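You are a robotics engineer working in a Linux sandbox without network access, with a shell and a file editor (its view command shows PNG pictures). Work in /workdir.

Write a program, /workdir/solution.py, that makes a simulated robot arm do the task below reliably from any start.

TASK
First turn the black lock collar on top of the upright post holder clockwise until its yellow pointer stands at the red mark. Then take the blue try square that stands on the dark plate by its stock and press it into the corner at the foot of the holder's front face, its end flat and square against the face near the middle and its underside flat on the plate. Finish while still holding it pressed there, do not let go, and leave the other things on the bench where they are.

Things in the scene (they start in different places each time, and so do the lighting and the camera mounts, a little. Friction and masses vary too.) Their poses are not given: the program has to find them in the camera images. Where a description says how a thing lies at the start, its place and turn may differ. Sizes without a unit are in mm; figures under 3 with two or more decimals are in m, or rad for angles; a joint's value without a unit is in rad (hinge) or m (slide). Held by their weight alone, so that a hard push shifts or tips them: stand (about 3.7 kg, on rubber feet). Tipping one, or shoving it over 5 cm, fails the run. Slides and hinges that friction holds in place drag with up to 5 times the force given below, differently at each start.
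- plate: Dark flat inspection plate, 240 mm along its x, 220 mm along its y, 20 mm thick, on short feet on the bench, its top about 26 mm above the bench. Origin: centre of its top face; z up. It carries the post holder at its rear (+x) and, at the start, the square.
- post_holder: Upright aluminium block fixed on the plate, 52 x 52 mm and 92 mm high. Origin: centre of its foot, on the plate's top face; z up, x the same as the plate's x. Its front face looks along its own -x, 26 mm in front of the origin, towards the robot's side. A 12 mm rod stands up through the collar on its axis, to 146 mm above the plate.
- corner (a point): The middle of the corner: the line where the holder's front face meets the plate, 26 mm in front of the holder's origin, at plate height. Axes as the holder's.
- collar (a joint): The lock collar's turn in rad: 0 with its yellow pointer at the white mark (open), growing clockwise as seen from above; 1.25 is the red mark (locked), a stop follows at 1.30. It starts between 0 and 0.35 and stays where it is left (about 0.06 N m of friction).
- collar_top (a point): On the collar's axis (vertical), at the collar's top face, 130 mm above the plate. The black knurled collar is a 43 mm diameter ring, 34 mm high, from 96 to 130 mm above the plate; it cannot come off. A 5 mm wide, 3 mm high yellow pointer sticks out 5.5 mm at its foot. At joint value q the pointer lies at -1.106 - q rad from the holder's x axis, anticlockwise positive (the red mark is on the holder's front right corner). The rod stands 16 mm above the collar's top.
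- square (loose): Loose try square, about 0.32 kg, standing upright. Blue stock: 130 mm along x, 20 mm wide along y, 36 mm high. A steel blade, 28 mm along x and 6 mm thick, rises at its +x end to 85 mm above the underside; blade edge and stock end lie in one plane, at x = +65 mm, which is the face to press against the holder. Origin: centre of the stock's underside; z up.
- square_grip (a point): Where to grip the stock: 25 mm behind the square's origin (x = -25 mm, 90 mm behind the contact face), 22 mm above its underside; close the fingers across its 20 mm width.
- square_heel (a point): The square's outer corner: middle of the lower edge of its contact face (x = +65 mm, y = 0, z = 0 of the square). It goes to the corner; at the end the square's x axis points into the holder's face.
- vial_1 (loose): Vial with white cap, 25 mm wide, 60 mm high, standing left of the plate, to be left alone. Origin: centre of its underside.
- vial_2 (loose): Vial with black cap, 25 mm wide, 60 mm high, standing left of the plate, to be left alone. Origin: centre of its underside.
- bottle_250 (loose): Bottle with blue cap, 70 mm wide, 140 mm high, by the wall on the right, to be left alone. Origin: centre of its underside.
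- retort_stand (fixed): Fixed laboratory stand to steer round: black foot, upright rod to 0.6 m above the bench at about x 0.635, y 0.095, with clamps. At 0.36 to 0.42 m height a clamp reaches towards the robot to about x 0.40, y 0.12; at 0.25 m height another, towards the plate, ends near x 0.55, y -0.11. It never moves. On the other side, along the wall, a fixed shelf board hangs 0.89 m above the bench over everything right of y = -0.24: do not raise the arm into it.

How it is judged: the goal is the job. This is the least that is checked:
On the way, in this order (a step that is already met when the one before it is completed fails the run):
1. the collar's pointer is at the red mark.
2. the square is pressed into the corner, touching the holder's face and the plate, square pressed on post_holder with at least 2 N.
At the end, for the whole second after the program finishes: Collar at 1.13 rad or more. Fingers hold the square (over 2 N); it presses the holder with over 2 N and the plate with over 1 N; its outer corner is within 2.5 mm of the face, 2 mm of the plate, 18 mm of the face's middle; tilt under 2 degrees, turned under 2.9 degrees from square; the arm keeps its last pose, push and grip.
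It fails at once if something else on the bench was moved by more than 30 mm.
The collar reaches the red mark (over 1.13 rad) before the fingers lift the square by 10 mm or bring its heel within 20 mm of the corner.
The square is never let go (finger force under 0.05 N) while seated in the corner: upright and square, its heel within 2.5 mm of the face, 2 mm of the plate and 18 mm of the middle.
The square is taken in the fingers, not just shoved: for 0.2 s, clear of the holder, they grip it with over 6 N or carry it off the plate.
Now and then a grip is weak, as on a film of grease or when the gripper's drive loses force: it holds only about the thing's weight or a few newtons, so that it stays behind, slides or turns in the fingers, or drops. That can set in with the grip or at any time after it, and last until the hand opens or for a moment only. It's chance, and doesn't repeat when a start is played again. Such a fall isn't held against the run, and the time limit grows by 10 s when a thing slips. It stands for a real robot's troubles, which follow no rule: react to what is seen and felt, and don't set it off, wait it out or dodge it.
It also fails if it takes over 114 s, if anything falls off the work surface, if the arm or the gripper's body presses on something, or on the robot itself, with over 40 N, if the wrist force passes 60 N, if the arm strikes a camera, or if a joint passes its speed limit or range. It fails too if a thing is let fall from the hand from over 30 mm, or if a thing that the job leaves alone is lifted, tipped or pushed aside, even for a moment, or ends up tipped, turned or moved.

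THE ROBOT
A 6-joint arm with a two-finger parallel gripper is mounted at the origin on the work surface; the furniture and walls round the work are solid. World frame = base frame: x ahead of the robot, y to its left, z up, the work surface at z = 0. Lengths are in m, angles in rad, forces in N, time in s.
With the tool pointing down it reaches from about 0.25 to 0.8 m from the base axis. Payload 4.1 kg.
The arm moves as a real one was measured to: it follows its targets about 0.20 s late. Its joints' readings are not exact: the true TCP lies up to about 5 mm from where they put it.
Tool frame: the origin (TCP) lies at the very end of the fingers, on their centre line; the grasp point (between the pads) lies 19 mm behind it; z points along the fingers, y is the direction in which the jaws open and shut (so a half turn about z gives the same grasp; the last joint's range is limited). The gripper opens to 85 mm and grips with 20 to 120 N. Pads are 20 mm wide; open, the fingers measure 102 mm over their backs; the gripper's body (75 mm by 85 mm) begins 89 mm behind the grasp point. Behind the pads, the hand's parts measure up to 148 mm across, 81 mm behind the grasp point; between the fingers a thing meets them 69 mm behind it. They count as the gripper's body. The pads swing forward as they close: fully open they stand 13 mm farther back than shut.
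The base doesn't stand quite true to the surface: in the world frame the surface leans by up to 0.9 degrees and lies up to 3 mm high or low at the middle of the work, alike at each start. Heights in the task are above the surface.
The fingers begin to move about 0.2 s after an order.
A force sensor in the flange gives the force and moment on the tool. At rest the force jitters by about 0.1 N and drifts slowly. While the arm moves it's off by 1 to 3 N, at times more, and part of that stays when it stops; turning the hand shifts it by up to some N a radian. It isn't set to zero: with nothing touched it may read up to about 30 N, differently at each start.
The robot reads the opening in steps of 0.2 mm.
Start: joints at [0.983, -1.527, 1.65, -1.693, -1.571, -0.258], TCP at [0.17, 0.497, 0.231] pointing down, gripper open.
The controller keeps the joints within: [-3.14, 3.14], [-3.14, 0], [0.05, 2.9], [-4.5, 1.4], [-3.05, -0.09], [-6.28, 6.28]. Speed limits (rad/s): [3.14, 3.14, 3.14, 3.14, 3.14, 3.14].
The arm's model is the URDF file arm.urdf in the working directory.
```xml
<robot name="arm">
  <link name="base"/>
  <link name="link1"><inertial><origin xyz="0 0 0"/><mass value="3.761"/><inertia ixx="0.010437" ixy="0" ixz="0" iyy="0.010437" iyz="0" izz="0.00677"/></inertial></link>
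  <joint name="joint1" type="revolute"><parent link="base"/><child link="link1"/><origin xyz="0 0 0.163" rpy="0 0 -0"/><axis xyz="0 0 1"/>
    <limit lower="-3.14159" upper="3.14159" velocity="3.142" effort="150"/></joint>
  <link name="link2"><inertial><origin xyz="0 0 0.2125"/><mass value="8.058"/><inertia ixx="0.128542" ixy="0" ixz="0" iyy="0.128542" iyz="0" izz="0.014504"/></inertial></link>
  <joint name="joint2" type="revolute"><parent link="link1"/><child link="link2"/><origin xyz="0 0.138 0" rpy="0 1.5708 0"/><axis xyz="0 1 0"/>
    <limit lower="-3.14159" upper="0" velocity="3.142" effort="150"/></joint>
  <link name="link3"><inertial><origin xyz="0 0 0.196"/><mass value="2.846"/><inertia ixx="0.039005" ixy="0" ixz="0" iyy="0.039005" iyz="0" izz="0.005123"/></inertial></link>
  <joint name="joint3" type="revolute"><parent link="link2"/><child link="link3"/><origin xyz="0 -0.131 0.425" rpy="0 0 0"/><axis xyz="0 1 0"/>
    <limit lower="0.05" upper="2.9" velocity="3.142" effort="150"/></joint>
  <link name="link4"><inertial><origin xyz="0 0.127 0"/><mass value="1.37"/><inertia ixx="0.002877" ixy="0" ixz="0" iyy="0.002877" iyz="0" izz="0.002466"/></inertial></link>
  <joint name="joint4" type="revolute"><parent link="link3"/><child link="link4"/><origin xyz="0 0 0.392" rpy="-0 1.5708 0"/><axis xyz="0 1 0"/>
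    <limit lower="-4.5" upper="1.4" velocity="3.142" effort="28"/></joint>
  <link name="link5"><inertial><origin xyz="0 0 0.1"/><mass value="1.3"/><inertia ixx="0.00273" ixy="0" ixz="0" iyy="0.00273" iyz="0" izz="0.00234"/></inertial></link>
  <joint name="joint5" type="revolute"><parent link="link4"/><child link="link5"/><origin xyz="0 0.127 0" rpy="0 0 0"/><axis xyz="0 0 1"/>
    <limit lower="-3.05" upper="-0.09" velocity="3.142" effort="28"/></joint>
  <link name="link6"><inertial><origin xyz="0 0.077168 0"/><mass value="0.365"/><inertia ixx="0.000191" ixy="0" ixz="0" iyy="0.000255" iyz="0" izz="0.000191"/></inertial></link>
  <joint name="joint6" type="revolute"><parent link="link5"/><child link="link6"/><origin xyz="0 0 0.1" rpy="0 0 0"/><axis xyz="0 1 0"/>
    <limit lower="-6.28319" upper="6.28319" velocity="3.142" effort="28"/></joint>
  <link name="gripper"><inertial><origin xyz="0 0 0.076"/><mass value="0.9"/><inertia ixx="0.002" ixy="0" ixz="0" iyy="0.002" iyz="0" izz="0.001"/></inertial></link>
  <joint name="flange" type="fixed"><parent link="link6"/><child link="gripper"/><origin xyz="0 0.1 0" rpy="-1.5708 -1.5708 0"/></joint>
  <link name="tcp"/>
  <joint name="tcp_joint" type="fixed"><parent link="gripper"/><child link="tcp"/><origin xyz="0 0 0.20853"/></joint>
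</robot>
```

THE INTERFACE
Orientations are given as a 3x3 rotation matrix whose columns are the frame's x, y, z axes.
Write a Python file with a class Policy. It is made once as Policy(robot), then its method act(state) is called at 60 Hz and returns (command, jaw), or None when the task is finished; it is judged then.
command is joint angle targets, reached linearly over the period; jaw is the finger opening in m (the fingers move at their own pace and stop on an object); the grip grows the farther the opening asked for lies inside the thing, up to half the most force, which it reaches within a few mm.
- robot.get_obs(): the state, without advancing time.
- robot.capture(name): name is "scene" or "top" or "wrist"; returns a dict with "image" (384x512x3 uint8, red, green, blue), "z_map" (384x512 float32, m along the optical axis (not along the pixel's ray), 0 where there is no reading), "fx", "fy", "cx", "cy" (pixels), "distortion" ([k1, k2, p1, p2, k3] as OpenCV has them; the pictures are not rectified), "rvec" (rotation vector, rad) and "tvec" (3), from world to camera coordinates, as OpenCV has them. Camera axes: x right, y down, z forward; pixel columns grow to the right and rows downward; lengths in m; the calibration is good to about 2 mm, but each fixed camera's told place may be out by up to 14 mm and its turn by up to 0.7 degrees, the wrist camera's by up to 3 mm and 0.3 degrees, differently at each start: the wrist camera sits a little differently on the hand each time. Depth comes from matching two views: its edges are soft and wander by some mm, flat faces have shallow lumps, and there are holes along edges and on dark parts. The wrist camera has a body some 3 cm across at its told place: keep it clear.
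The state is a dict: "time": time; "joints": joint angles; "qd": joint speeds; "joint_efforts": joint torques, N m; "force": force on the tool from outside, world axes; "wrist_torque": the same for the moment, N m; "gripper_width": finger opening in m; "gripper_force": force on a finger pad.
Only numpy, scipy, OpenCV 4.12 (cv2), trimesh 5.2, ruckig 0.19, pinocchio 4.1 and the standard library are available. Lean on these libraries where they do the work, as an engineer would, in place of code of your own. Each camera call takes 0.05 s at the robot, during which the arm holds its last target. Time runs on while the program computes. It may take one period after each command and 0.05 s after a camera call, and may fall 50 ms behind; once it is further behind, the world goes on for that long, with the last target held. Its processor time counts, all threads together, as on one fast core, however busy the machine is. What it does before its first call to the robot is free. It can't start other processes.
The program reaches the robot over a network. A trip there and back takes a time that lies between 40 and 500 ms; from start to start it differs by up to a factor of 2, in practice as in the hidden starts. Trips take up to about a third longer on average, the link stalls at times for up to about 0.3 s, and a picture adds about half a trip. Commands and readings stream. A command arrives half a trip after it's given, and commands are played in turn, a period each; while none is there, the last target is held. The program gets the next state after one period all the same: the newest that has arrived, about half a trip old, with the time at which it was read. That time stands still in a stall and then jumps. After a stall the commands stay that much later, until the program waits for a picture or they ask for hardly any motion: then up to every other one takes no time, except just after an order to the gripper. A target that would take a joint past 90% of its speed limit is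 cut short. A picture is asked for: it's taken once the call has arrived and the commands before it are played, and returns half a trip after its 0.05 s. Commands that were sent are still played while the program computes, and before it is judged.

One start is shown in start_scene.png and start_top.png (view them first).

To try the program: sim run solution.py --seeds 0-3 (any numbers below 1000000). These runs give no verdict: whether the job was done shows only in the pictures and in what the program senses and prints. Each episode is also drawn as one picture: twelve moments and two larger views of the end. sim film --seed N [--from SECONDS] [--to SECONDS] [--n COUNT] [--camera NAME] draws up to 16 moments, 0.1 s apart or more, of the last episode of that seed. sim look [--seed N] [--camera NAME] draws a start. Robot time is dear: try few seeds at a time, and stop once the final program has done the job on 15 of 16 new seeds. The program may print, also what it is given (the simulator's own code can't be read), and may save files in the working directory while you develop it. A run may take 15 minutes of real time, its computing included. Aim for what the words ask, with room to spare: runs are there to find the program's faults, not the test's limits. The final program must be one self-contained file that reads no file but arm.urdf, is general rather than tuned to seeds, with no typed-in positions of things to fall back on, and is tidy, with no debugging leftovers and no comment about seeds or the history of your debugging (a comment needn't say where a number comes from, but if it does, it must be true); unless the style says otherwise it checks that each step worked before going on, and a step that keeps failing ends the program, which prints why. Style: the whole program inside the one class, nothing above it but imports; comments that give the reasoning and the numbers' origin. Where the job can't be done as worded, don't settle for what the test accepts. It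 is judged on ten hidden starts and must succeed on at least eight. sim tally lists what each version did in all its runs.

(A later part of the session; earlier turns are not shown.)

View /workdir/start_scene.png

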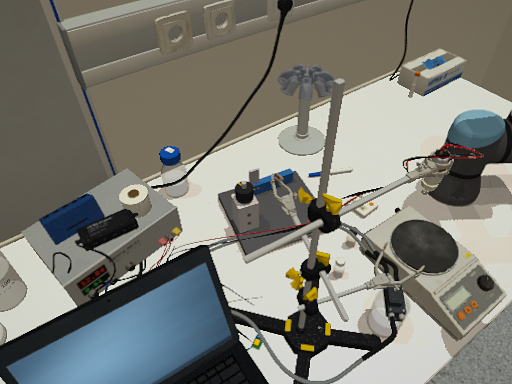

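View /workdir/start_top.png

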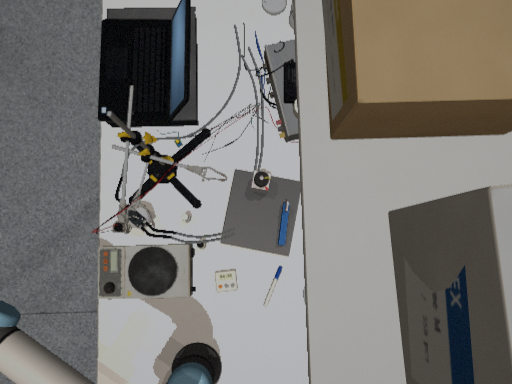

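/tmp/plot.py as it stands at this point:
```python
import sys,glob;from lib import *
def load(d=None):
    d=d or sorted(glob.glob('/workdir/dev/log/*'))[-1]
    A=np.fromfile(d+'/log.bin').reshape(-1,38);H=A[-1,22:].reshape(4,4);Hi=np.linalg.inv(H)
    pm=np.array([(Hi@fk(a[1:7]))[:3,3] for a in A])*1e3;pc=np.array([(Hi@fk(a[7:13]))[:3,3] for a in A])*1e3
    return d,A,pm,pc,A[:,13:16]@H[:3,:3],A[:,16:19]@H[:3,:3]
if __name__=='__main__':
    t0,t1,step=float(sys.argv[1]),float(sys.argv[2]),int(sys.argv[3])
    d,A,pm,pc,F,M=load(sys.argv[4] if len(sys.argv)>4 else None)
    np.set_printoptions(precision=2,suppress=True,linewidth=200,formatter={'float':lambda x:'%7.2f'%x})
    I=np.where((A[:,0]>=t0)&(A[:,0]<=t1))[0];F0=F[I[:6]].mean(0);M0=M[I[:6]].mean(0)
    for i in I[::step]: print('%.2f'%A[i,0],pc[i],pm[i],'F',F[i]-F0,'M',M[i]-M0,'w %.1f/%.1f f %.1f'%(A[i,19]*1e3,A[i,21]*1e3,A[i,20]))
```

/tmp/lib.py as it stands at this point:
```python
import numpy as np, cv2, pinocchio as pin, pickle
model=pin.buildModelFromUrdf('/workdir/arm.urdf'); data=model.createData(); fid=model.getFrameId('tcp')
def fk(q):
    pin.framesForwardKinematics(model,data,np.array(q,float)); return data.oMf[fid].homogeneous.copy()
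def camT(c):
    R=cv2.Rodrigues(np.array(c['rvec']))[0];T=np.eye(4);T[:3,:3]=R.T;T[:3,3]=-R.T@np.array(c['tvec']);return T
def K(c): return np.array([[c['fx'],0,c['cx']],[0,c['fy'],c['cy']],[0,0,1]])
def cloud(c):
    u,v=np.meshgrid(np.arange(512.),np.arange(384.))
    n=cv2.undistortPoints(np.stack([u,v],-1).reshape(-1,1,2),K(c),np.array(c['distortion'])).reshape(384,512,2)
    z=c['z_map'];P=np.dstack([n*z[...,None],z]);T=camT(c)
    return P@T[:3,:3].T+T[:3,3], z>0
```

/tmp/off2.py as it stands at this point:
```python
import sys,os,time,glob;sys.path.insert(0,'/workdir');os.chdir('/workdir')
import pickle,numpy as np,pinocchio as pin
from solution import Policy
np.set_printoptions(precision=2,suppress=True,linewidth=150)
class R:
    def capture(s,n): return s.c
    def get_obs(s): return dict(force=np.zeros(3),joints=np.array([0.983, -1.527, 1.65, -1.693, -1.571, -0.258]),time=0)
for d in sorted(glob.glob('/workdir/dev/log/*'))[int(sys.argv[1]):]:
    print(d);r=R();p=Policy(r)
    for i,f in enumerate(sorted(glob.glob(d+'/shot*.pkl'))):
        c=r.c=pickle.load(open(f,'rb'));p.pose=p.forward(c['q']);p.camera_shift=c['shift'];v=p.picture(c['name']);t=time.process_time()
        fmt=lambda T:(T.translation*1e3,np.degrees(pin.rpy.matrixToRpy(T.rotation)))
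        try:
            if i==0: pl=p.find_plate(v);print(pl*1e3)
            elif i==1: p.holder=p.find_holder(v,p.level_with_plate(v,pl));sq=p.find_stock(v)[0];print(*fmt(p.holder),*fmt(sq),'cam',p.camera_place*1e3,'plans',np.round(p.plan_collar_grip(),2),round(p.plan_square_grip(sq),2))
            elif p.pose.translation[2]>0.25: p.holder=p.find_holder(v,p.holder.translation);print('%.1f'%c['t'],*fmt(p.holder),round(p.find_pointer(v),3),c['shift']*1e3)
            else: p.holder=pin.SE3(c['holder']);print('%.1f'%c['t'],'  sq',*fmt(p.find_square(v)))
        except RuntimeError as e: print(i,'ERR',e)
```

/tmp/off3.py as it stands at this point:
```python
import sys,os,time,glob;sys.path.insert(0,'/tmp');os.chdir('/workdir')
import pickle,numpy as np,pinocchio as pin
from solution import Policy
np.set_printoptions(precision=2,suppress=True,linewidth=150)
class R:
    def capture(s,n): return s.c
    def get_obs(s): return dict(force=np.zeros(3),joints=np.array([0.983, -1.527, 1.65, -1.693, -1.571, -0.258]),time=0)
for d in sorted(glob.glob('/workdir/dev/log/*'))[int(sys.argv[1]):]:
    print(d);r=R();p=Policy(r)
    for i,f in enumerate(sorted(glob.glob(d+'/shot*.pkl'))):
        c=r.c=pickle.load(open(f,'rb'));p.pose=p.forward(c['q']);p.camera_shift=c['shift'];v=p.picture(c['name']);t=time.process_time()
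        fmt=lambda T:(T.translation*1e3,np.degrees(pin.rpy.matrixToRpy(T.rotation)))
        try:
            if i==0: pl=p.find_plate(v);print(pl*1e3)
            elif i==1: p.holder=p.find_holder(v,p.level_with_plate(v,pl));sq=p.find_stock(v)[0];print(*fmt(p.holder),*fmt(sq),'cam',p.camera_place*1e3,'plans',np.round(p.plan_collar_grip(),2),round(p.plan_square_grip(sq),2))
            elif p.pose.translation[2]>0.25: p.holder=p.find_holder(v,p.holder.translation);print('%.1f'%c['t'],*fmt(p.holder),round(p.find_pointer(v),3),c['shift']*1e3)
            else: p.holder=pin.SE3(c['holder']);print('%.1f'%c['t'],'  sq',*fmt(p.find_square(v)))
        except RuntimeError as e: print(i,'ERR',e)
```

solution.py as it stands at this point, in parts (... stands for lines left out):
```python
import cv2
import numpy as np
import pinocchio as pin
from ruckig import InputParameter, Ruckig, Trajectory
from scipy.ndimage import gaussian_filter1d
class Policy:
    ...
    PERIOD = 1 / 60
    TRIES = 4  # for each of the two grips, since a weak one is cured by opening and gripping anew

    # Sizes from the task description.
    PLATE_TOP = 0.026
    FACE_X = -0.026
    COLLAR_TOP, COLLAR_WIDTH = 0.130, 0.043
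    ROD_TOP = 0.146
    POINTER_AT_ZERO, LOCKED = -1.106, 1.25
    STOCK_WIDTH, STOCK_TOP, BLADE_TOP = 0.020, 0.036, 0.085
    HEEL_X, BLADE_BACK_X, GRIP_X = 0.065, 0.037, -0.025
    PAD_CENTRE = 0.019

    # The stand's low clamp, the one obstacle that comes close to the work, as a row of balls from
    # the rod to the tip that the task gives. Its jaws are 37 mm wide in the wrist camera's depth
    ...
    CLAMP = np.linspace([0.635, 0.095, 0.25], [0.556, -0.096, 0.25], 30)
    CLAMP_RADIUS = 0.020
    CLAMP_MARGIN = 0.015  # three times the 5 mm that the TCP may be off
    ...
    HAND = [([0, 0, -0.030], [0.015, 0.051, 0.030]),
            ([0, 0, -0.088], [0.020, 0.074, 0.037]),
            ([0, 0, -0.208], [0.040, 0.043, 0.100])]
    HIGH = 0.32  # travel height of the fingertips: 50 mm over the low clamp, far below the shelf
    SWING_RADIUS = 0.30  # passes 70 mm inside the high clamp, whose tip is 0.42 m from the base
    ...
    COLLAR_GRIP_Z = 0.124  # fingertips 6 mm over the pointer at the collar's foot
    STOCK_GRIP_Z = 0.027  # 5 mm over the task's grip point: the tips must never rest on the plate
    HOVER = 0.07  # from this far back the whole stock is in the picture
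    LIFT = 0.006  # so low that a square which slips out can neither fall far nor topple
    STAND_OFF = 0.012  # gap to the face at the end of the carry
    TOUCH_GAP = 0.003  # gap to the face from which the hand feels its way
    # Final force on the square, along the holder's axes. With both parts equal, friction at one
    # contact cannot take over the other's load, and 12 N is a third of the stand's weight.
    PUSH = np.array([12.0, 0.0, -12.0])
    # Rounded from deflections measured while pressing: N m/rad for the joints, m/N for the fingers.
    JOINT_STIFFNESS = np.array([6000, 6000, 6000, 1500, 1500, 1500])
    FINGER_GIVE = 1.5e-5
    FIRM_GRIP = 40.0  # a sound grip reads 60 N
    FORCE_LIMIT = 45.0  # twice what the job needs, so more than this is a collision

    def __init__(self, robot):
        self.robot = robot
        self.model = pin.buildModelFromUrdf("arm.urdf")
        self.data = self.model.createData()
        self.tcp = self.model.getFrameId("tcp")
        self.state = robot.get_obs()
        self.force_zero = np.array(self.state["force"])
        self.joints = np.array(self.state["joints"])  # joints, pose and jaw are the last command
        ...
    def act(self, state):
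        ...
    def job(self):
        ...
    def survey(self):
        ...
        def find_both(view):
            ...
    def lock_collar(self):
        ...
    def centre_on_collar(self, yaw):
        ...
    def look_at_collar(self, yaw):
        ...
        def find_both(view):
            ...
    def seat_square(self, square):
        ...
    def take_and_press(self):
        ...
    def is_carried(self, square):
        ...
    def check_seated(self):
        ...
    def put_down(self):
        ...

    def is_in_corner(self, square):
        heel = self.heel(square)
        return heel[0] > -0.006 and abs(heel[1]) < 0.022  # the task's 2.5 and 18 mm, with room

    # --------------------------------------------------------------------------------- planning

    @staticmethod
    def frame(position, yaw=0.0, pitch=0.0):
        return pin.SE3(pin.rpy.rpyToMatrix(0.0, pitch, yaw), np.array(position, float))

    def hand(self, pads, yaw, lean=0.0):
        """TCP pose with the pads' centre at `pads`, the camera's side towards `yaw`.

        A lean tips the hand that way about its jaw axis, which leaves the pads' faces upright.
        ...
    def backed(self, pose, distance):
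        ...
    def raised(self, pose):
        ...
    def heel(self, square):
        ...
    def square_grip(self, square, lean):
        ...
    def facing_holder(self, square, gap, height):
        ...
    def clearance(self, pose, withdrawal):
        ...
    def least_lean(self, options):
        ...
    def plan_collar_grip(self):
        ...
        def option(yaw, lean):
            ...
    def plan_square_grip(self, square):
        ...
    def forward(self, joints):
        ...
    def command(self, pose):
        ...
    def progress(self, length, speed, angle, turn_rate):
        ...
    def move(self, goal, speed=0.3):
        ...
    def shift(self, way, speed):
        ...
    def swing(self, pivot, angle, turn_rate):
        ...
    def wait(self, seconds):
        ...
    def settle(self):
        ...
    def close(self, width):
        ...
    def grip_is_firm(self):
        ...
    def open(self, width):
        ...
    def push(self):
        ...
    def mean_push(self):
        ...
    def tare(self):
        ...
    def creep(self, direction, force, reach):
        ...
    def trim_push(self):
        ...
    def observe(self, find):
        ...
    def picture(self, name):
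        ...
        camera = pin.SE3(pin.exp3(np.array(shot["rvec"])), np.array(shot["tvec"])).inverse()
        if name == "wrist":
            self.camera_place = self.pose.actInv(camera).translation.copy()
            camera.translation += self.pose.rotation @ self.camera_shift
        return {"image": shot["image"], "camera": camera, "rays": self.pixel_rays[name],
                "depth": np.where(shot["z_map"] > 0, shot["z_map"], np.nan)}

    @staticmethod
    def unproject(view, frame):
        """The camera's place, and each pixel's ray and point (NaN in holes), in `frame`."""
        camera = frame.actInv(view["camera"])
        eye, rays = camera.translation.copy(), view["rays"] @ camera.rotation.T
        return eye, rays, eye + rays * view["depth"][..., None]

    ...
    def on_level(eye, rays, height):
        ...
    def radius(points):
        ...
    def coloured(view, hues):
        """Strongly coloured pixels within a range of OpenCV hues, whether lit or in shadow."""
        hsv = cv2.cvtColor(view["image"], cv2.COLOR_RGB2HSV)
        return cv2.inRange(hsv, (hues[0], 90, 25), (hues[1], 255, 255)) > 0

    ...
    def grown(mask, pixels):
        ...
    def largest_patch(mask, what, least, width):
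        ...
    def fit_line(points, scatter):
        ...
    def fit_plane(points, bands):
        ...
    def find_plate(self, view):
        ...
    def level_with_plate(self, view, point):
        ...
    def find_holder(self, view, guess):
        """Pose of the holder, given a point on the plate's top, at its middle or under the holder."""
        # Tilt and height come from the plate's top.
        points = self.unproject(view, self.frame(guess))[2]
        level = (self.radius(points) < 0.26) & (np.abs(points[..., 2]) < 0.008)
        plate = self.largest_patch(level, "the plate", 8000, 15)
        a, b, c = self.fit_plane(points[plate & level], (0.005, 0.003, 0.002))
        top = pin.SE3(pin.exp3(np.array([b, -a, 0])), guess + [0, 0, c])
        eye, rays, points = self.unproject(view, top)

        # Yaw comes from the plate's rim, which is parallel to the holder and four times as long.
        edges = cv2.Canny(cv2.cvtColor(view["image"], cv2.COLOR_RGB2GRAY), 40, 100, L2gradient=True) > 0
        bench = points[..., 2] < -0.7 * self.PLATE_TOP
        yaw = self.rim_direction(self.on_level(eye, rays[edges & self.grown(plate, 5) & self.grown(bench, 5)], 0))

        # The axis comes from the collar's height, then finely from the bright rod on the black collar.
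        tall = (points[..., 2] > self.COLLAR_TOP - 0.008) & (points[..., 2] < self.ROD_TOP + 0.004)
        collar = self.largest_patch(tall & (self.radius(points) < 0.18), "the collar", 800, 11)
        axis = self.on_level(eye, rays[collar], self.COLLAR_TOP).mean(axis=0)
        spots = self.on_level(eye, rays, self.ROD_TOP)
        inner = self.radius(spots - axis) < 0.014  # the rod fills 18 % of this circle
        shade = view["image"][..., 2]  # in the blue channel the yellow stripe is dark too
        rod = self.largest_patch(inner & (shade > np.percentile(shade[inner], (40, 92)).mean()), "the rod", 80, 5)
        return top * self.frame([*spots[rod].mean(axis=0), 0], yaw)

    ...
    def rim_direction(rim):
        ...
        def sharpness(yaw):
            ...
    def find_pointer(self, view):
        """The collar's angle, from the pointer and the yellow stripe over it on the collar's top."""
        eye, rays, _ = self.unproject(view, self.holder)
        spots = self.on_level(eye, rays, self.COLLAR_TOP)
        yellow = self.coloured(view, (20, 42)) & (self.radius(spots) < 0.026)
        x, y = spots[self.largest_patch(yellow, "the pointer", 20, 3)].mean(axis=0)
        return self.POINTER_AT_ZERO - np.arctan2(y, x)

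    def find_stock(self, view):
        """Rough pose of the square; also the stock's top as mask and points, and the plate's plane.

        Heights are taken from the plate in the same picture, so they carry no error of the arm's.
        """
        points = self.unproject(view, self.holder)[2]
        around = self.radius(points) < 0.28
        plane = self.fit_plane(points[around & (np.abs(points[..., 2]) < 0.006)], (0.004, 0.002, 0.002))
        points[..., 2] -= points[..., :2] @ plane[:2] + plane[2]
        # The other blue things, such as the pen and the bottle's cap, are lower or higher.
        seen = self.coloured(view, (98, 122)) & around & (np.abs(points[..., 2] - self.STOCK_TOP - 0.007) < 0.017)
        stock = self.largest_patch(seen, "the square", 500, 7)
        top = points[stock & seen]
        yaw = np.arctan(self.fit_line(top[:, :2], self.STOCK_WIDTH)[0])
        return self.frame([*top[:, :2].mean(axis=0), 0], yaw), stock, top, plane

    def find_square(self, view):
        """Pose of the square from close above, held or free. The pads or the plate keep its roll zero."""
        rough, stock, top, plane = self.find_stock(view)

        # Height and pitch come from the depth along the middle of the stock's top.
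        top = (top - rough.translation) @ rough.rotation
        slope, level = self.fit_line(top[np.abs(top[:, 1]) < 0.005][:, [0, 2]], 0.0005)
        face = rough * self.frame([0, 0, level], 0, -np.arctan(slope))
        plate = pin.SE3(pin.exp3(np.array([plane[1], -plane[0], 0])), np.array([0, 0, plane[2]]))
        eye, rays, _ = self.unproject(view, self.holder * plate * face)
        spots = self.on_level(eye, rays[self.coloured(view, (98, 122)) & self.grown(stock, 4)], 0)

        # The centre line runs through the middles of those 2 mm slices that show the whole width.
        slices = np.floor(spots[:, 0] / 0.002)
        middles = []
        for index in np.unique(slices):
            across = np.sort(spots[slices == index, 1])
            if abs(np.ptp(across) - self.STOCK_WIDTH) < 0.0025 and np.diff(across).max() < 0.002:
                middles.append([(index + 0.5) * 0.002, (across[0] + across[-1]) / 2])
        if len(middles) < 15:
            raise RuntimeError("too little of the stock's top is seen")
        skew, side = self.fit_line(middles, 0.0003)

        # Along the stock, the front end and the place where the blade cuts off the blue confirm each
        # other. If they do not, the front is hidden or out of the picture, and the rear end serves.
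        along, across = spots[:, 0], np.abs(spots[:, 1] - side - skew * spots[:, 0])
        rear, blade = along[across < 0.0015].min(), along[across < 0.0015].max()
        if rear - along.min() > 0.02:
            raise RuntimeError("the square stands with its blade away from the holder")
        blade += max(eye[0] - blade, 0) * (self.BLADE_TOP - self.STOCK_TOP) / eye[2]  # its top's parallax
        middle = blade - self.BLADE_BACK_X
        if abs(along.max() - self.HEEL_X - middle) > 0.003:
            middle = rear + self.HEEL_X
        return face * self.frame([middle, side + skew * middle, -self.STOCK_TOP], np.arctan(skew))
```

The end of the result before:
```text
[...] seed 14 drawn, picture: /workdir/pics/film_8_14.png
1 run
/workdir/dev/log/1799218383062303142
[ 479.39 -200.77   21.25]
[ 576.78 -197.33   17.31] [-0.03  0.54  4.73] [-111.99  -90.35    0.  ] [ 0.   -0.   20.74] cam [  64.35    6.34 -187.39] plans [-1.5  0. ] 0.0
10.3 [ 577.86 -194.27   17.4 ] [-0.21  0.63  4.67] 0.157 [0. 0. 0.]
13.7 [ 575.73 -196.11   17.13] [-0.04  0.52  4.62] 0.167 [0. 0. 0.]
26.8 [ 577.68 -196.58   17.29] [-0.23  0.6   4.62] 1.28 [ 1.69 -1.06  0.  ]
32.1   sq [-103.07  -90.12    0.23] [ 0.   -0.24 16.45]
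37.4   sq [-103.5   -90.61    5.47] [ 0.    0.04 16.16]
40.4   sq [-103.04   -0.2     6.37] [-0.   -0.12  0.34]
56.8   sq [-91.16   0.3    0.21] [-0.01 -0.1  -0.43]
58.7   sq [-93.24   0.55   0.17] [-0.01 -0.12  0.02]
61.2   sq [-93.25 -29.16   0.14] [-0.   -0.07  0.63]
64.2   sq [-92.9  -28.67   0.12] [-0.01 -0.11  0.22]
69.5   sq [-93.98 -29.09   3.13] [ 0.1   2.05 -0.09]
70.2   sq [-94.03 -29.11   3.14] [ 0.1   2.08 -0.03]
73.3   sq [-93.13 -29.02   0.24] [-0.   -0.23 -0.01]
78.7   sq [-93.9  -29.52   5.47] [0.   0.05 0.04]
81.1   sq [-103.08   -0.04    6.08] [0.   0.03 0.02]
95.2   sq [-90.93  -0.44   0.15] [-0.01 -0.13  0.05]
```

```bash
cd /tmp; python plot.py 18.6 24 20; echo; python plot.py 66 71.5 20; cat > z.py <<'E'
from lib import *
import glob
rows=[]
for d in sorted(glob.glob('/workdir/dev/log/*')):
    S=[pickle.load(open(f,'rb')) for f in sorted(glob.glob(d+'/shot*.pkl'))[2:7]]
    S=[c for c in S if fk(c['q'])[2,3]>0.25];S=[S[0],S[1],S[-1]]
    rows.append(np.vstack([cv2.resize(c['image'][45:145,208:308,::-1],None,fx=3,fy=3,interpolation=cv2.INTER_NEAREST) for c in S]))
cv2.imwrite('/tmp/a.png',np.hstack(rows))
E
python z.py
```

View /tmp/a.png

```text
18.60 [  -0.06   -0.02  104.84] [  -0.03   -0.02  104.86] F [  -0.06   -0.08    0.01] M [  -0.00    0.01    0.00] w 63.0/49.8 f 0.0
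18.93 [  -0.06   -0.02  104.84] [  -0.09   -0.01  104.81] F [  -0.01    0.02   -0.13] M [   0.01    0.01   -0.00] w 58.1/39.6 f 0.0
19.24 [  -0.06   -0.02  104.84] [  -0.07    0.01  104.83] F [  -0.01    0.05   -0.08] M [  -0.00    0.00    0.00] w 48.8/33.0 f 0.0
19.60 [  -0.06   -0.02  104.84] [   0.03   -0.05  105.42] F [  -3.21    2.13    7.29] M [   0.55    0.99   -0.02] w 39.4/33.0 f 59.5
19.94 [  -0.06   -0.02  104.84] [   0.04   -0.06  105.43] F [  -3.07    2.07    7.32] M [   0.50    0.91   -0.02] w 39.4/33.0 f 59.5
20.27 [  -0.06   -0.02  104.84] [   0.03   -0.08  105.43] F [  -2.98    1.91    7.48] M [   0.51    0.92    0.02] w 39.4/33.0 f 59.5
20.59 [  -0.06   -0.02  104.84] [   0.02   -0.04  105.43] F [  -2.31    1.88    7.59] M [   0.49    0.89    0.23] w 39.4/33.0 f 59.5
20.93 [  -0.06   -0.02  104.84] [   0.04   -0.02  105.39] F [  -2.21    1.73    7.26] M [   0.53    0.78    0.23] w 39.4/33.0 f 59.5
21.27 [  -0.06   -0.02  104.84] [   0.12   -0.03  105.45] F [  -2.10    2.13    6.83] M [   0.54    0.63    0.24] w 39.4/33.0 f 59.5
21.60 [  -0.06   -0.02  104.84] [   0.13   -0.03  105.40] F [  -0.93    2.67    6.54] M [   0.54    0.51    0.29] w 39.4/33.0 f 59.5
21.93 [  -0.06   -0.02  104.84] [   0.21   -0.03  105.45] F [  -0.04    1.82    6.67] M [   0.54    0.36    0.33] w 39.4/33.0 f 59.5
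22.27 [  -0.06   -0.02  104.84] [   0.25    0.01  105.49] F [  -0.13    1.80    6.87] M [   0.50    0.21    0.34] w 39.4/33.0 f 59.6
22.59 [  -0.06   -0.02  104.84] [   0.31   -0.05  105.48] F [   0.89    1.30    5.93] M [   0.45    0.04    0.35] w 39.4/33.0 f 59.6
22.93 [  -0.06   -0.02  104.84] [   0.29   -0.03  105.42] F [   0.81    1.49    6.07] M [   0.45   -0.02    0.36] w 39.4/33.0 f 59.6
23.27 [  -0.06   -0.02  104.84] [   0.26   -0.02  105.41] F [   0.67    1.53    6.28] M [   0.45   -0.02    0.36] w 39.4/63.0 f 59.6
23.60 [  -0.06   -0.02  104.84] [   0.31   -0.07  105.49] F [   0.96    1.39    6.32] M [   0.44   -0.03    0.35] w 39.4/63.0 f 59.6
23.93 [  -0.06   -0.02  104.85] [  -0.06   -0.02  104.85] F [   0.16    0.16    0.09] M [   0.05    0.03    0.15] w 62.2/63.0 f 0.0

66.00 [-117.90  -28.76    8.00] [-120.40  -28.74   36.14] F [  -0.04   -0.06    0.20] M [  -0.01    0.01    0.01] w 50.0/50.0 f 0.0
66.34 [-117.90  -28.76    8.00] [-118.31  -28.75   12.32] F [  -0.56    0.95   -0.37] M [   0.00   -0.00    0.01] w 50.0/50.0 f 0.0
66.65 [-117.90  -28.76    8.00] [-117.93  -28.78    8.22] F [  -0.60   -0.30   -0.33] M [  -0.01   -0.02    0.01] w 50.0/50.0 f 0.0
67.01 [-117.90  -28.76    8.00] [-117.90  -28.76    7.99] F [  -0.39    0.17   -0.14] M [  -0.02   -0.01    0.01] w 50.0/39.2 f 0.0
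67.34 [-117.90  -28.76    8.00] [-117.89  -28.78    8.01] F [  -0.42   -0.12   -0.19] M [  -0.02    0.00    0.02] w 49.0/25.6 f 0.0
67.67 [-117.90  -28.76    8.00] [-117.90  -28.76    7.98] F [  -0.57    0.20   -0.06] M [  -0.01   -0.01    0.01] w 36.3/12.0 f 0.0
68.00 [-117.90  -28.76    8.00] [-117.91  -28.75    7.99] F [  -0.50   -0.06   -0.05] M [  -0.01    0.00    0.00] w 22.8/10.0 f 0.0
68.33 [-117.90  -28.76    8.00] [-117.74  -28.92    8.32] F [  -1.61    0.79    5.20] M [   0.26    0.29    0.06] w 17.1/10.0 f 59.4
68.67 [-117.90  -28.76   13.40] [-117.77  -28.92    8.29] F [  -1.83    0.85    5.12] M [   0.26    0.32    0.07] w 17.1/10.0 f 59.4
68.99 [-117.90  -28.76   14.00] [-117.92  -28.75    8.46] F [  -0.29   -0.18   -2.64] M [  -0.01   -0.03    0.00] w 17.4/10.0 f 51.4
69.34 [-117.90  -28.76   14.00] [-118.01  -28.66   13.31] F [  -0.66    0.01   -3.39] M [  -0.02    0.11    0.03] w 16.7/10.0 f 64.2
70.97 [-117.90  -28.76   14.00] [-118.07  -28.62   13.78] F [  -0.46   -0.30   -3.29] M [  -0.03    0.08    0.01] w 16.7/50.0 f 64.2
71.31 [-117.90  -28.76   14.00] [-118.07  -28.63   13.79] F [  -0.24   -0.07   -3.44] M [  -0.03    0.07    0.01] w 16.7/50.0 f 64.2
```

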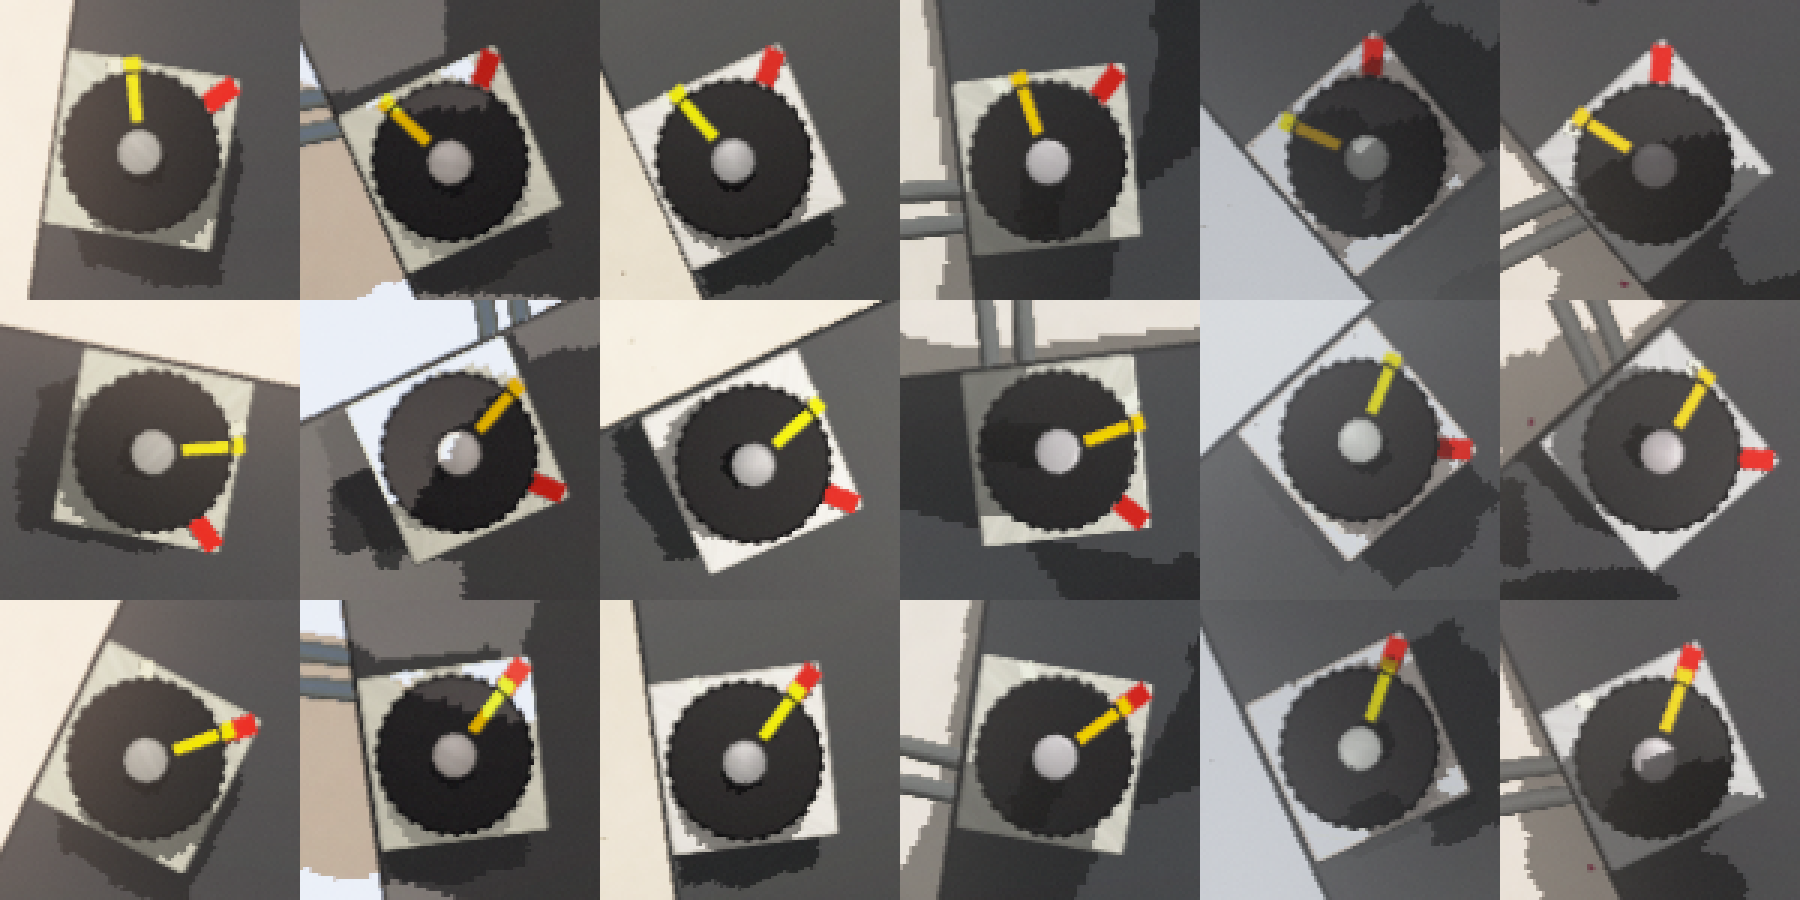

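```bash
cd /workdir && OMP_NUM_THREADS=1 python /tmp/off2.py 0 > /tmp/before.txt; python - <<'E'
s=open('solution.py').read()
def rep(a,b):
    global s
    assert s.count(a)==1,a
    s=s.replace(a,b)
a=s.index("        spots = self.on_level(eye, rays, self.ROD_TOP)");b=s.index("    @staticmethod\n    def rim_direction")
s=s[:a]+'''        spots = self.on_level(eye, rays, self.ROD_TOP) - axis
        inner = self.radius(spots) < 0.014
        return top * self.frame([*axis + self.rod_centre(spots[inner], view["image"][inner, 2]), 0], yaw)

    def rod_centre(self, spots, blue):
        """Centre of the circle of the rod's size across which the brightness drops most.

        In the logarithm a shadow over both rod and collar cancels. The yellow stripe is darker than
        the collar in the blue channel, so a floor at the collar's level removes it.
        """
        shade = np.log(np.maximum(blue, np.percentile(blue, 20)) + 10.0)
        shade -= shade.mean()
        centre = np.zeros(2)
        for step in (0.0005, 0.0001):
            trials = centre + step * np.mgrid[-9:10, -9:10].reshape(2, -1).T
            inside = (self.ROD_RADIUS - self.radius(spots - trials[:, None])) / 0.0008  # in about pixels
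            weights = inside * np.exp(-inside ** 2 / 2) / np.maximum(self.ROD_RADIUS - 0.0008 * inside, 0.001)
            contrast = 2 * weights @ shade / np.abs(weights).sum(axis=1)
            centre = trials[contrast.argmax()]
        if contrast.max() < 0.1:
            raise RuntimeError("the rod is not seen")
        return centre

'''+s[b:]
rep("    ROD_TOP = 0.146\n","    ROD_TOP, ROD_RADIUS = 0.146, 0.006\n")
rep("(hues[0], 90, 25)","(hues[0], 115, 30)")
rep("self.coloured(view, (20, 42))","self.coloured(view, self.YELLOW)")
s=s.replace("self.coloured(view, (98, 122))","self.coloured(view, self.BLUE)")
rep('''so more than this is a collision
''','''so more than this is a collision

    YELLOW, BLUE = (14, 42), (96, 122)  # OpenCV hues, wide enough for warm and cold lamps
''')
open('solution.py','w').write(s)
E
sed 's/        if contrast.max() < 0.1:/        print("      rod",np.round(centre*1e3,1),round(contrast.max(),2))\n&/' solution.py > /tmp/solution.py; OMP_NUM_THREADS=1 python /tmp/off3.py 0 > /tmp/after.txt; grep -v sq /tmp/after.txt | cut -c1-100; echo; grep -v -E "sq|cam" /tmp/before.txt; paste <(grep sq /tmp/before.txt) <(grep sq /tmp/after.txt) | head -50
cd /tmp; python - <<'E'
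from lib import *
import glob
for d in sorted(glob.glob('/workdir/dev/log/*')):
    out=[]
    for i in (2,3):
        c=pickle.load(open(sorted(glob.glob(d+'/shot*.pkl'))[i],'rb'));h=cv2.cvtColor(c['image'][55:135,218:298],cv2.COLOR_RGB2HSV).reshape(-1,3)
        y=h[(h[:,0]>10)&(h[:,0]<50)&(h[:,1]>115)&(h[:,2]>30)];out.append(np.percentile(y,[5,50,95],axis=0).T.ravel().astype(int))
    c=pickle.load(open(sorted(glob.glob(d+'/shot*.pkl'))[-1],'rb'));h=cv2.cvtColor(c['image'][130:330,232:255],cv2.COLOR_RGB2HSV).reshape(-1,3)
    print(*out,np.percentile(h,[5,50,95],axis=0).T.ravel().astype(int))
E
```

```text
/workdir/dev/log/1799217286815465186
[ 500.52 -153.42   16.85]
      rod [0.7 0.2] 0.68
[ 610.33 -138.81   18.59] [-0.02  0.68  7.31] [-133.9  -92.2    0. ] [ 0.   -0.    4.32] cam [  64.3
      rod [-0.6  0.2] 0.78
8.8 [ 613.14 -137.74   18.4 ] [-0.08  0.66  7.25] 0.206 [0. 0. 0.]
      rod [-0.5 -0.4] 0.8
12.0 [ 610.21 -139.99   18.55] [-0.11  0.81  7.31] 0.204 [0. 0. 0.]
      rod [-0.6  0.5] 0.79
26.3 [ 612.58 -140.11   18.35] [-0.02  0.7   7.31] 1.236 [2.28 1.12 0.  ]
/workdir/dev/log/1799217767996042280
[ 475.79 -196.07   29.95]
      rod [0.  0.5] 1.01
[ 585.19 -169.18   19.13] [-0.29  0.62  2.32] [-100.56  -92.65    0.  ] [ 0.   -0.    4.42] cam [  6
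      rod [-1.1  1.9] 1.09
9.8 [ 585.87 -165.82   19.22] [0.02 0.76 2.38] 0.036 [0. 0. 0.]
      rod [-2.3  0.7] 1.04
13.3 [ 584.3  -168.47   19.02] [-0.2   0.77  2.38] 0.035 [0. 0. 0.]
      rod [-0.3  0.5] 1.08
26.4 [ 586.29 -167.98   19.1 ] [-0.08  0.81  2.38] 1.247 [ 1.63 -1.29  0.  ]
/workdir/dev/log/1799217863586013065
[ 487.55 -262.68   19.84]
      rod [-0.1 -0.6] 0.86
[ 585.07 -317.77   19.44] [ -0.13   0.58 -15.55] [-111.75  -96.87    0.  ] [ 0.   -0.   25.66] cam [
      rod [0.1 0.3] 0.93
10.8 [ 590.18 -319.37   19.99] [ -0.36   0.42 -15.72] 0.146 [0. 0. 0.]
      rod [0. 0.] 0.92
14.4 [ 586.66 -317.3    19.76] [ -0.13   0.51 -15.67] 0.15 [0. 0. 0.]
      rod [-0.1 -0.1] 0.93
27.8 [ 587.39 -320.07   19.91] [ -0.28   0.41 -15.61] 1.254 [2.4  1.77 0.  ]
/workdir/dev/log/1799217964622249490
[ 508.78 -235.89   37.81]
      rod [-0.2  0.1] 0.88
[ 612.65 -219.17   19.59] [-0.14  0.72 -4.95] [-127.61 -105.43    0.  ] [ 0.   -0.   28.84] cam [  6
      rod [-0.1  0.4] 1.09
10.2 [ 614.18 -216.22   19.56] [-0.03  0.55 -5.01] 0.251 [0. 0. 0.]
      rod [-0.4 -0.3] 1.09
13.6 [ 612.83 -218.61   19.43] [-0.09  0.8  -4.95] 0.25 [0. 0. 0.]
      rod [-0.2  0.5] 1.1
26.3 [ 614.48 -218.06   19.49] [-0.03  0.59 -4.89] 1.252 [ 1.68 -0.83  0.  ]
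/workdir/dev/log/1799218158088149374
[ 497.92 -254.15   24.97]
      rod [-0.4 -0.9] 0.75
[ 585.96 -299.14   18.02] [-0.21  0.37  2.27] [-111.06  -85.56    0.  ] [ 0.   -0.   27.08] cam [  6
      rod [-0.1  0.5] 0.63
10.1 [ 582.62 -294.84   18.26] [-0.28  0.83  2.38] 0.011 [0. 0. 0.]
      rod [-0.3  0. ] 0.72
13.3 [ 583.8  -298.35   18.03] [-0.23  0.5   2.33] 0.02 [0. 0. 0.]
      rod [-0.3  0.5] 0.73
25.7 [ 584.93 -295.73   18.16] [-0.27  0.78  2.32] 0.361 [-0.57 -2.42  0.  ]
      rod [-0.4  0.3] 0.73
38.3 [ 584.88 -295.92   18.13] [-0.34  0.77  2.32] 1.249 [-0.57 -2.42  0.  ]
/workdir/dev/log/1799218383062303142
[ 479.39 -200.77   21.25]
      rod [0.1 0.2] 0.63
[ 576.46 -197.27   17.32] [-0.03  0.54  4.73] [-116.87  -92.68    0.  ] [ 0.   -0.   19.71] cam [  6
      rod [-0.3  1. ] 0.48
10.3 [ 577.88 -193.87   17.4 ] [-0.21  0.63  4.67] 0.169 [0. 0. 0.]
      rod [-0.9  0.2] 0.73
13.7 [ 575.68 -196.22   17.05] [-0.07  0.56  4.56] 0.165 [0. 0. 0.]
      rod [-0.7  0.2] 0.66
26.8 [ 577.41 -195.97   17.26] [-0.23  0.62  4.62] 1.238 [ 1.69 -1.06  0.  ]

/workdir/dev/log/1799217286815465186
[ 500.52 -153.42   16.85]
8.8 [ 613.29 -137.71   18.4 ] [-0.08  0.66  7.25] 0.216 [0. 0. 0.]
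12.0 [ 610.29 -139.97   18.54] [-0.12  0.82  7.31] 0.208 [0. 0. 0.]
26.3 [ 612.76 -140.1    18.36] [-0.02  0.7   7.31] 1.248 [2.28 1.12 0.  ]
/workdir/dev/log/1799217767996042280
[ 475.79 -196.07   29.95]
9.8 [ 585.93 -165.86   19.22] [0.02 0.76 2.38] 0.033 [0. 0. 0.]
13.3 [ 584.54 -168.45   19.02] [-0.2   0.77  2.38] 0.049 [0. 0. 0.]
26.4 [ 586.53 -167.91   19.1 ] [-0.08  0.81  2.38] 1.252 [ 1.63 -1.29  0.  ]
/workdir/dev/log/1799217863586013065
[ 487.55 -262.68   19.84]
10.8 [ 590.26 -319.56   19.99] [ -0.36   0.42 -15.72] 0.153 [0. 0. 0.]
14.4 [ 586.65 -317.41   19.76] [ -0.13   0.51 -15.67] 0.153 [0. 0. 0.]
27.8 [ 587.35 -320.12   19.91] [ -0.28   0.41 -15.61] 1.258 [2.4  1.77 0.  ]
/workdir/dev/log/1799217964622249490
[ 508.78 -235.89   37.81]
10.2 [ 614.07 -216.4    19.56] [-0.03  0.55 -5.01] 0.244 [0. 0. 0.]
13.6 [ 612.75 -218.69   19.43] [-0.09  0.8  -4.95] 0.244 [0. 0. 0.]
26.3 [ 614.43 -218.28   19.49] [-0.05  0.58 -4.89] 1.261 [ 1.68 -0.83  0.  ]
/workdir/dev/log/1799218158088149374
[ 497.92 -254.15   24.97]
10.1 [ 582.64 -295.04   18.26] [-0.28  0.83  2.38] 0.008 [0. 0. 0.]
13.3 [ 583.82 -298.36   18.03] [-0.23  0.5   2.33] 0.027 [0. 0. 0.]
25.7 [ 584.91 -295.98   18.17] [-0.27  0.78  2.32] 0.358 [-0.57 -2.42  0.  ]
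38.3 [ 584.97 -296.03   18.13] [-0.34  0.77  2.32] 1.26 [-0.57 -2.42  0.  ]
/workdir/dev/log/1799218383062303142
[ 479.39 -200.77   21.25]
10.3 [ 577.86 -194.27   17.4 ] [-0.21  0.63  4.67] 0.157 [0. 0. 0.]
13.7 [ 575.73 -196.11   17.13] [-0.04  0.52  4.62] 0.167 [0. 0. 0.]
26.8 [ 577.68 -196.58   17.29] [-0.23  0.6   4.62] 1.28 [ 1.69 -1.06  0.  ]
30.4   sq [-119.24  -92.19   -0.  ] [-0.   -0.09  3.27]	30.4   sq [-119.25  -92.17   -0.01] [-0.   -0.06  3.25]
35.4   sq [-119.44  -92.69   -0.08] [-0.   -0.04  3.38]	35.4   sq [-119.44  -92.64   -0.08] [-0.   -0.04  3.25]
37.1   sq [-119.88  -92.34    6.95] [0.   0.2  3.35]	37.1   sq [-119.9   -92.33    6.94] [0.01 0.23 3.18]
40.4   sq [-103.08   -0.06    8.72] [0.  0.  0.1]	40.4   sq [-103.09   -0.06    8.7 ] [ 0.    0.04 -0.03]
57.0   sq [-90.29  -0.55  -0.05] [-0.   -0.1   0.14]	57.0   sq [-90.3   -0.51  -0.06] [-0.   -0.08 -0.01]
31.2   sq [-91.65 -93.15   0.04] [-0.   -0.31  1.68]	31.2   sq [-91.67 -93.13   0.04] [-0.   -0.29  1.69]
36.2   sq [-91.72 -92.27   5.06] [0.01 0.16 1.27]	36.2   sq [-91.94 -92.28   5.07] [0.01 0.12 1.25]
39.2   sq [-103.08   -0.1     6.68] [-0.   -0.06 -0.05]	39.2   sq [-103.39   -0.05    6.66] [-0.   -0.01 -0.01]
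52.6   sq [-90.46  -0.28  -0.04] [-0.   -0.04  0.12]	52.6   sq [-90.42  -0.23  -0.03] [-0.   -0.08  0.1 ]
33.1   sq [-109.14  -99.13    0.01] [-0.   -0.46 21.72]	33.1   sq [-109.23  -99.13   -0.  ] [-0.   -0.45 21.76]
38.5   sq [-109.49  -99.91    4.94] [ 0.01  0.14 21.92]	38.5   sq [-109.5   -99.97    4.93] [ 0.01  0.16 21.88]
41.7   sq [-103.14   -0.15    6.54] [-0.01 -0.1   0.01]	41.7   sq [-103.15   -0.2     6.53] [-0.01 -0.09 -0.07]
57.0   sq [-89.94  -0.33  -0.17] [-0.01 -0.16  0.06]	57.0   sq [-89.91  -0.32  -0.15] [-0.01 -0.18 -0.05]
31.3   sq [-114.51  -99.73    0.04] [-0.   -0.22 27.86]	31.3   sq [-115.    -99.9     0.03] [-0.   -0.22 27.92]
36.8   sq [-114.46 -100.07    5.26] [ 0.01  0.13 27.91]	36.8   sq [-114.41 -100.13    5.27] [ 0.01  0.11 27.87]
40.0   sq [-103.17   -0.12    6.87] [-0.   -0.05  0.13]	40.0   sq [-103.22   -0.18    6.85] [-0.   -0.    0.07]
54.8   sq [-89.85  -0.3   -0.01] [-0.   -0.07 -0.02]	54.8   sq [-89.81  -0.36  -0.01] [-0.01 -0.1  -0.07]
43.6   sq [-100.62  -82.56    0.26] [ 0.   -0.33 25.08]	43.6   sq [-100.64  -82.53    0.25] [ 0.   -0.32 25.09]
48.3   sq [-102.32  -83.16    3.85] [ 0.1   3.21 25.08]	48.3   sq [-102.62  -83.36    3.89] [ 0.04  3.19 25.06]
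48.9   sq [-102.27  -83.17    3.88] [ 0.04  3.18 25.09]	48.9   sq [-102.61  -83.35    3.9 ] [ 0.04  3.19 25.06]
51.5   sq [-101.19  -82.73    0.17] [-0.   -0.2  25.13]	51.5   sq [-101.19  -82.8     0.16] [-0.01 -0.17 24.91]
56.4   sq [-101.68  -82.8     5.37] [ 0.    0.03 25.02]	56.4   sq [-101.88  -82.85    5.38] [-0.   -0.01 24.94]
59.3   sq [-103.32    0.02    6.3 ] [-0.   -0.11  0.09]	59.3   sq [-103.35    0.04    6.29] [-0.   -0.08 -0.06]
76.1   sq [-91.95  -0.31   0.19] [-0.   -0.13 -0.04]	76.1   sq [-91.94  -0.24   0.2 ] [-0.01 -0.13 -0.05]
77.7   sq [-104.03   -0.01    1.58] [0.05 1.08 0.06]	77.7   sq [-104.31   -0.03    1.58] [0.05 1.1  0.04]
80.3   sq [-103.5     0.05    0.26] [-0.   -0.2  -0.03]	80.3   sq [-103.5     0.06    0.26] [-0.   -0.2  -0.05]
85.2   sq [-104.      0.23    5.46] [ 0.    0.04 -0.02]	85.2   sq [-104.28    0.28    5.45] [ 0.    0.07 -0.11]
86.4   sq [-102.98    0.01    6.04] [ 0.    0.01 -0.06]	86.4   sq [-103.27    0.06    6.05] [ 0.    0.01 -0.05]
98.0   sq [-91.96  -0.43   0.21] [-0.   -0.14  0.08]	98.0   sq [-92.02  -0.44   0.18] [-0.01 -0.09  0.03]
32.1   sq [-103.07  -90.12    0.23] [ 0.   -0.24 16.45]	32.1   sq [-103.15  -90.12    0.21] [ 0.   -0.23 16.44]
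37.4   sq [-103.5   -90.61    5.47] [ 0.    0.04 16.16]	37.4   sq [-103.48  -90.72    5.46] [ 0.    0.04 16.48]
40.4   sq [-103.04   -0.2     6.37] [-0.   -0.12  0.34]	40.4   sq [-103.18   -0.19    6.34] [-0.   -0.02  0.44]
56.8   sq [-91.16   0.3    0.21] [-0.01 -0.1  -0.43]	56.8   sq [-91.17   0.29   0.21] [-0.   -0.1  -0.42]
58.7   sq [-93.24   0.55   0.17] [-0.01 -0.12  0.02]	58.7   sq [-92.65   0.56   0.19] [-0.   -0.1  -0.06]
61.2   sq [-93.25 -29.16   0.14] [-0.   -0.07  0.63]	61.2   sq [-93.23 -29.22   0.14] [-0.   -0.07  0.55]
64.2   sq [-92.9  -28.67   0.12] [-0.01 -0.11  0.22]	64.2   sq [-92.9  -28.73   0.12] [-0.01 -0.12  0.27]
69.5   sq [-93.98 -29.09   3.13] [ 0.1   2.05 -0.09]	69.5   sq [-94.36 -29.33   3.15] [0.06 2.03 0.42]
70.2   sq [-94.03 -29.11   3.14] [ 0.1   2.08 -0.03]	70.2   sq [-94.36 -29.26   3.17] [0.03 2.05 0.34]
73.3   sq [-93.13 -29.02   0.24] [-0.   -0.23 -0.01]	73.3   sq [-93.25 -28.87   0.18] [-0.01 -0.14  0.18]
78.7   sq [-93.9  -29.52   5.47] [0.   0.05 0.04]	78.7   sq [-93.96 -29.6    5.47] [0.01 0.09 0.48]
81.1   sq [-103.08   -0.04    6.08] [0.   0.03 0.02]	81.1   sq [-103.05   -0.03    6.1 ] [-0.   -0.01  0.16]
95.2   sq [-90.93  -0.44   0.15] [-0.01 -0.13  0.05]	95.2   sq [-90.93  -0.42   0.16] [-0.   -0.14  0.17]
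[ 25  28  28 141 203 221 125 231 245] [ 25  28  28 133 213 226 124 236 244] [106 107 107 174 178 182  94 170 173]
[ 21  23  31 126 222 255  74 206 226] [ 20  23  24 123 246 255  75 200 221] [106 106 107 177 185 193  80  84 182]
[ 28  29  29 125 226 245  87 226 237] [ 28  29  30 131 217 236 109 233 247] [106 106 107 176 181 184 124 130 224]
[ 23  24  26 130 230 255 101 218 234] [ 22  25  26 135 234 255 110 230 240] [107 108 108 165 177 181  92 164 168]
[ 22  22  29 125 174 192  96 138 189] [ 28  29  29 127 182 195 128 201 213] [107 107 108 179 188 192 100 173 191]
[ 23  25  26 136 200 209 132 232 240] [ 23  25  27 130 194 205 136 228 242] [102 107 108 156 161 168 172 177 253]
```

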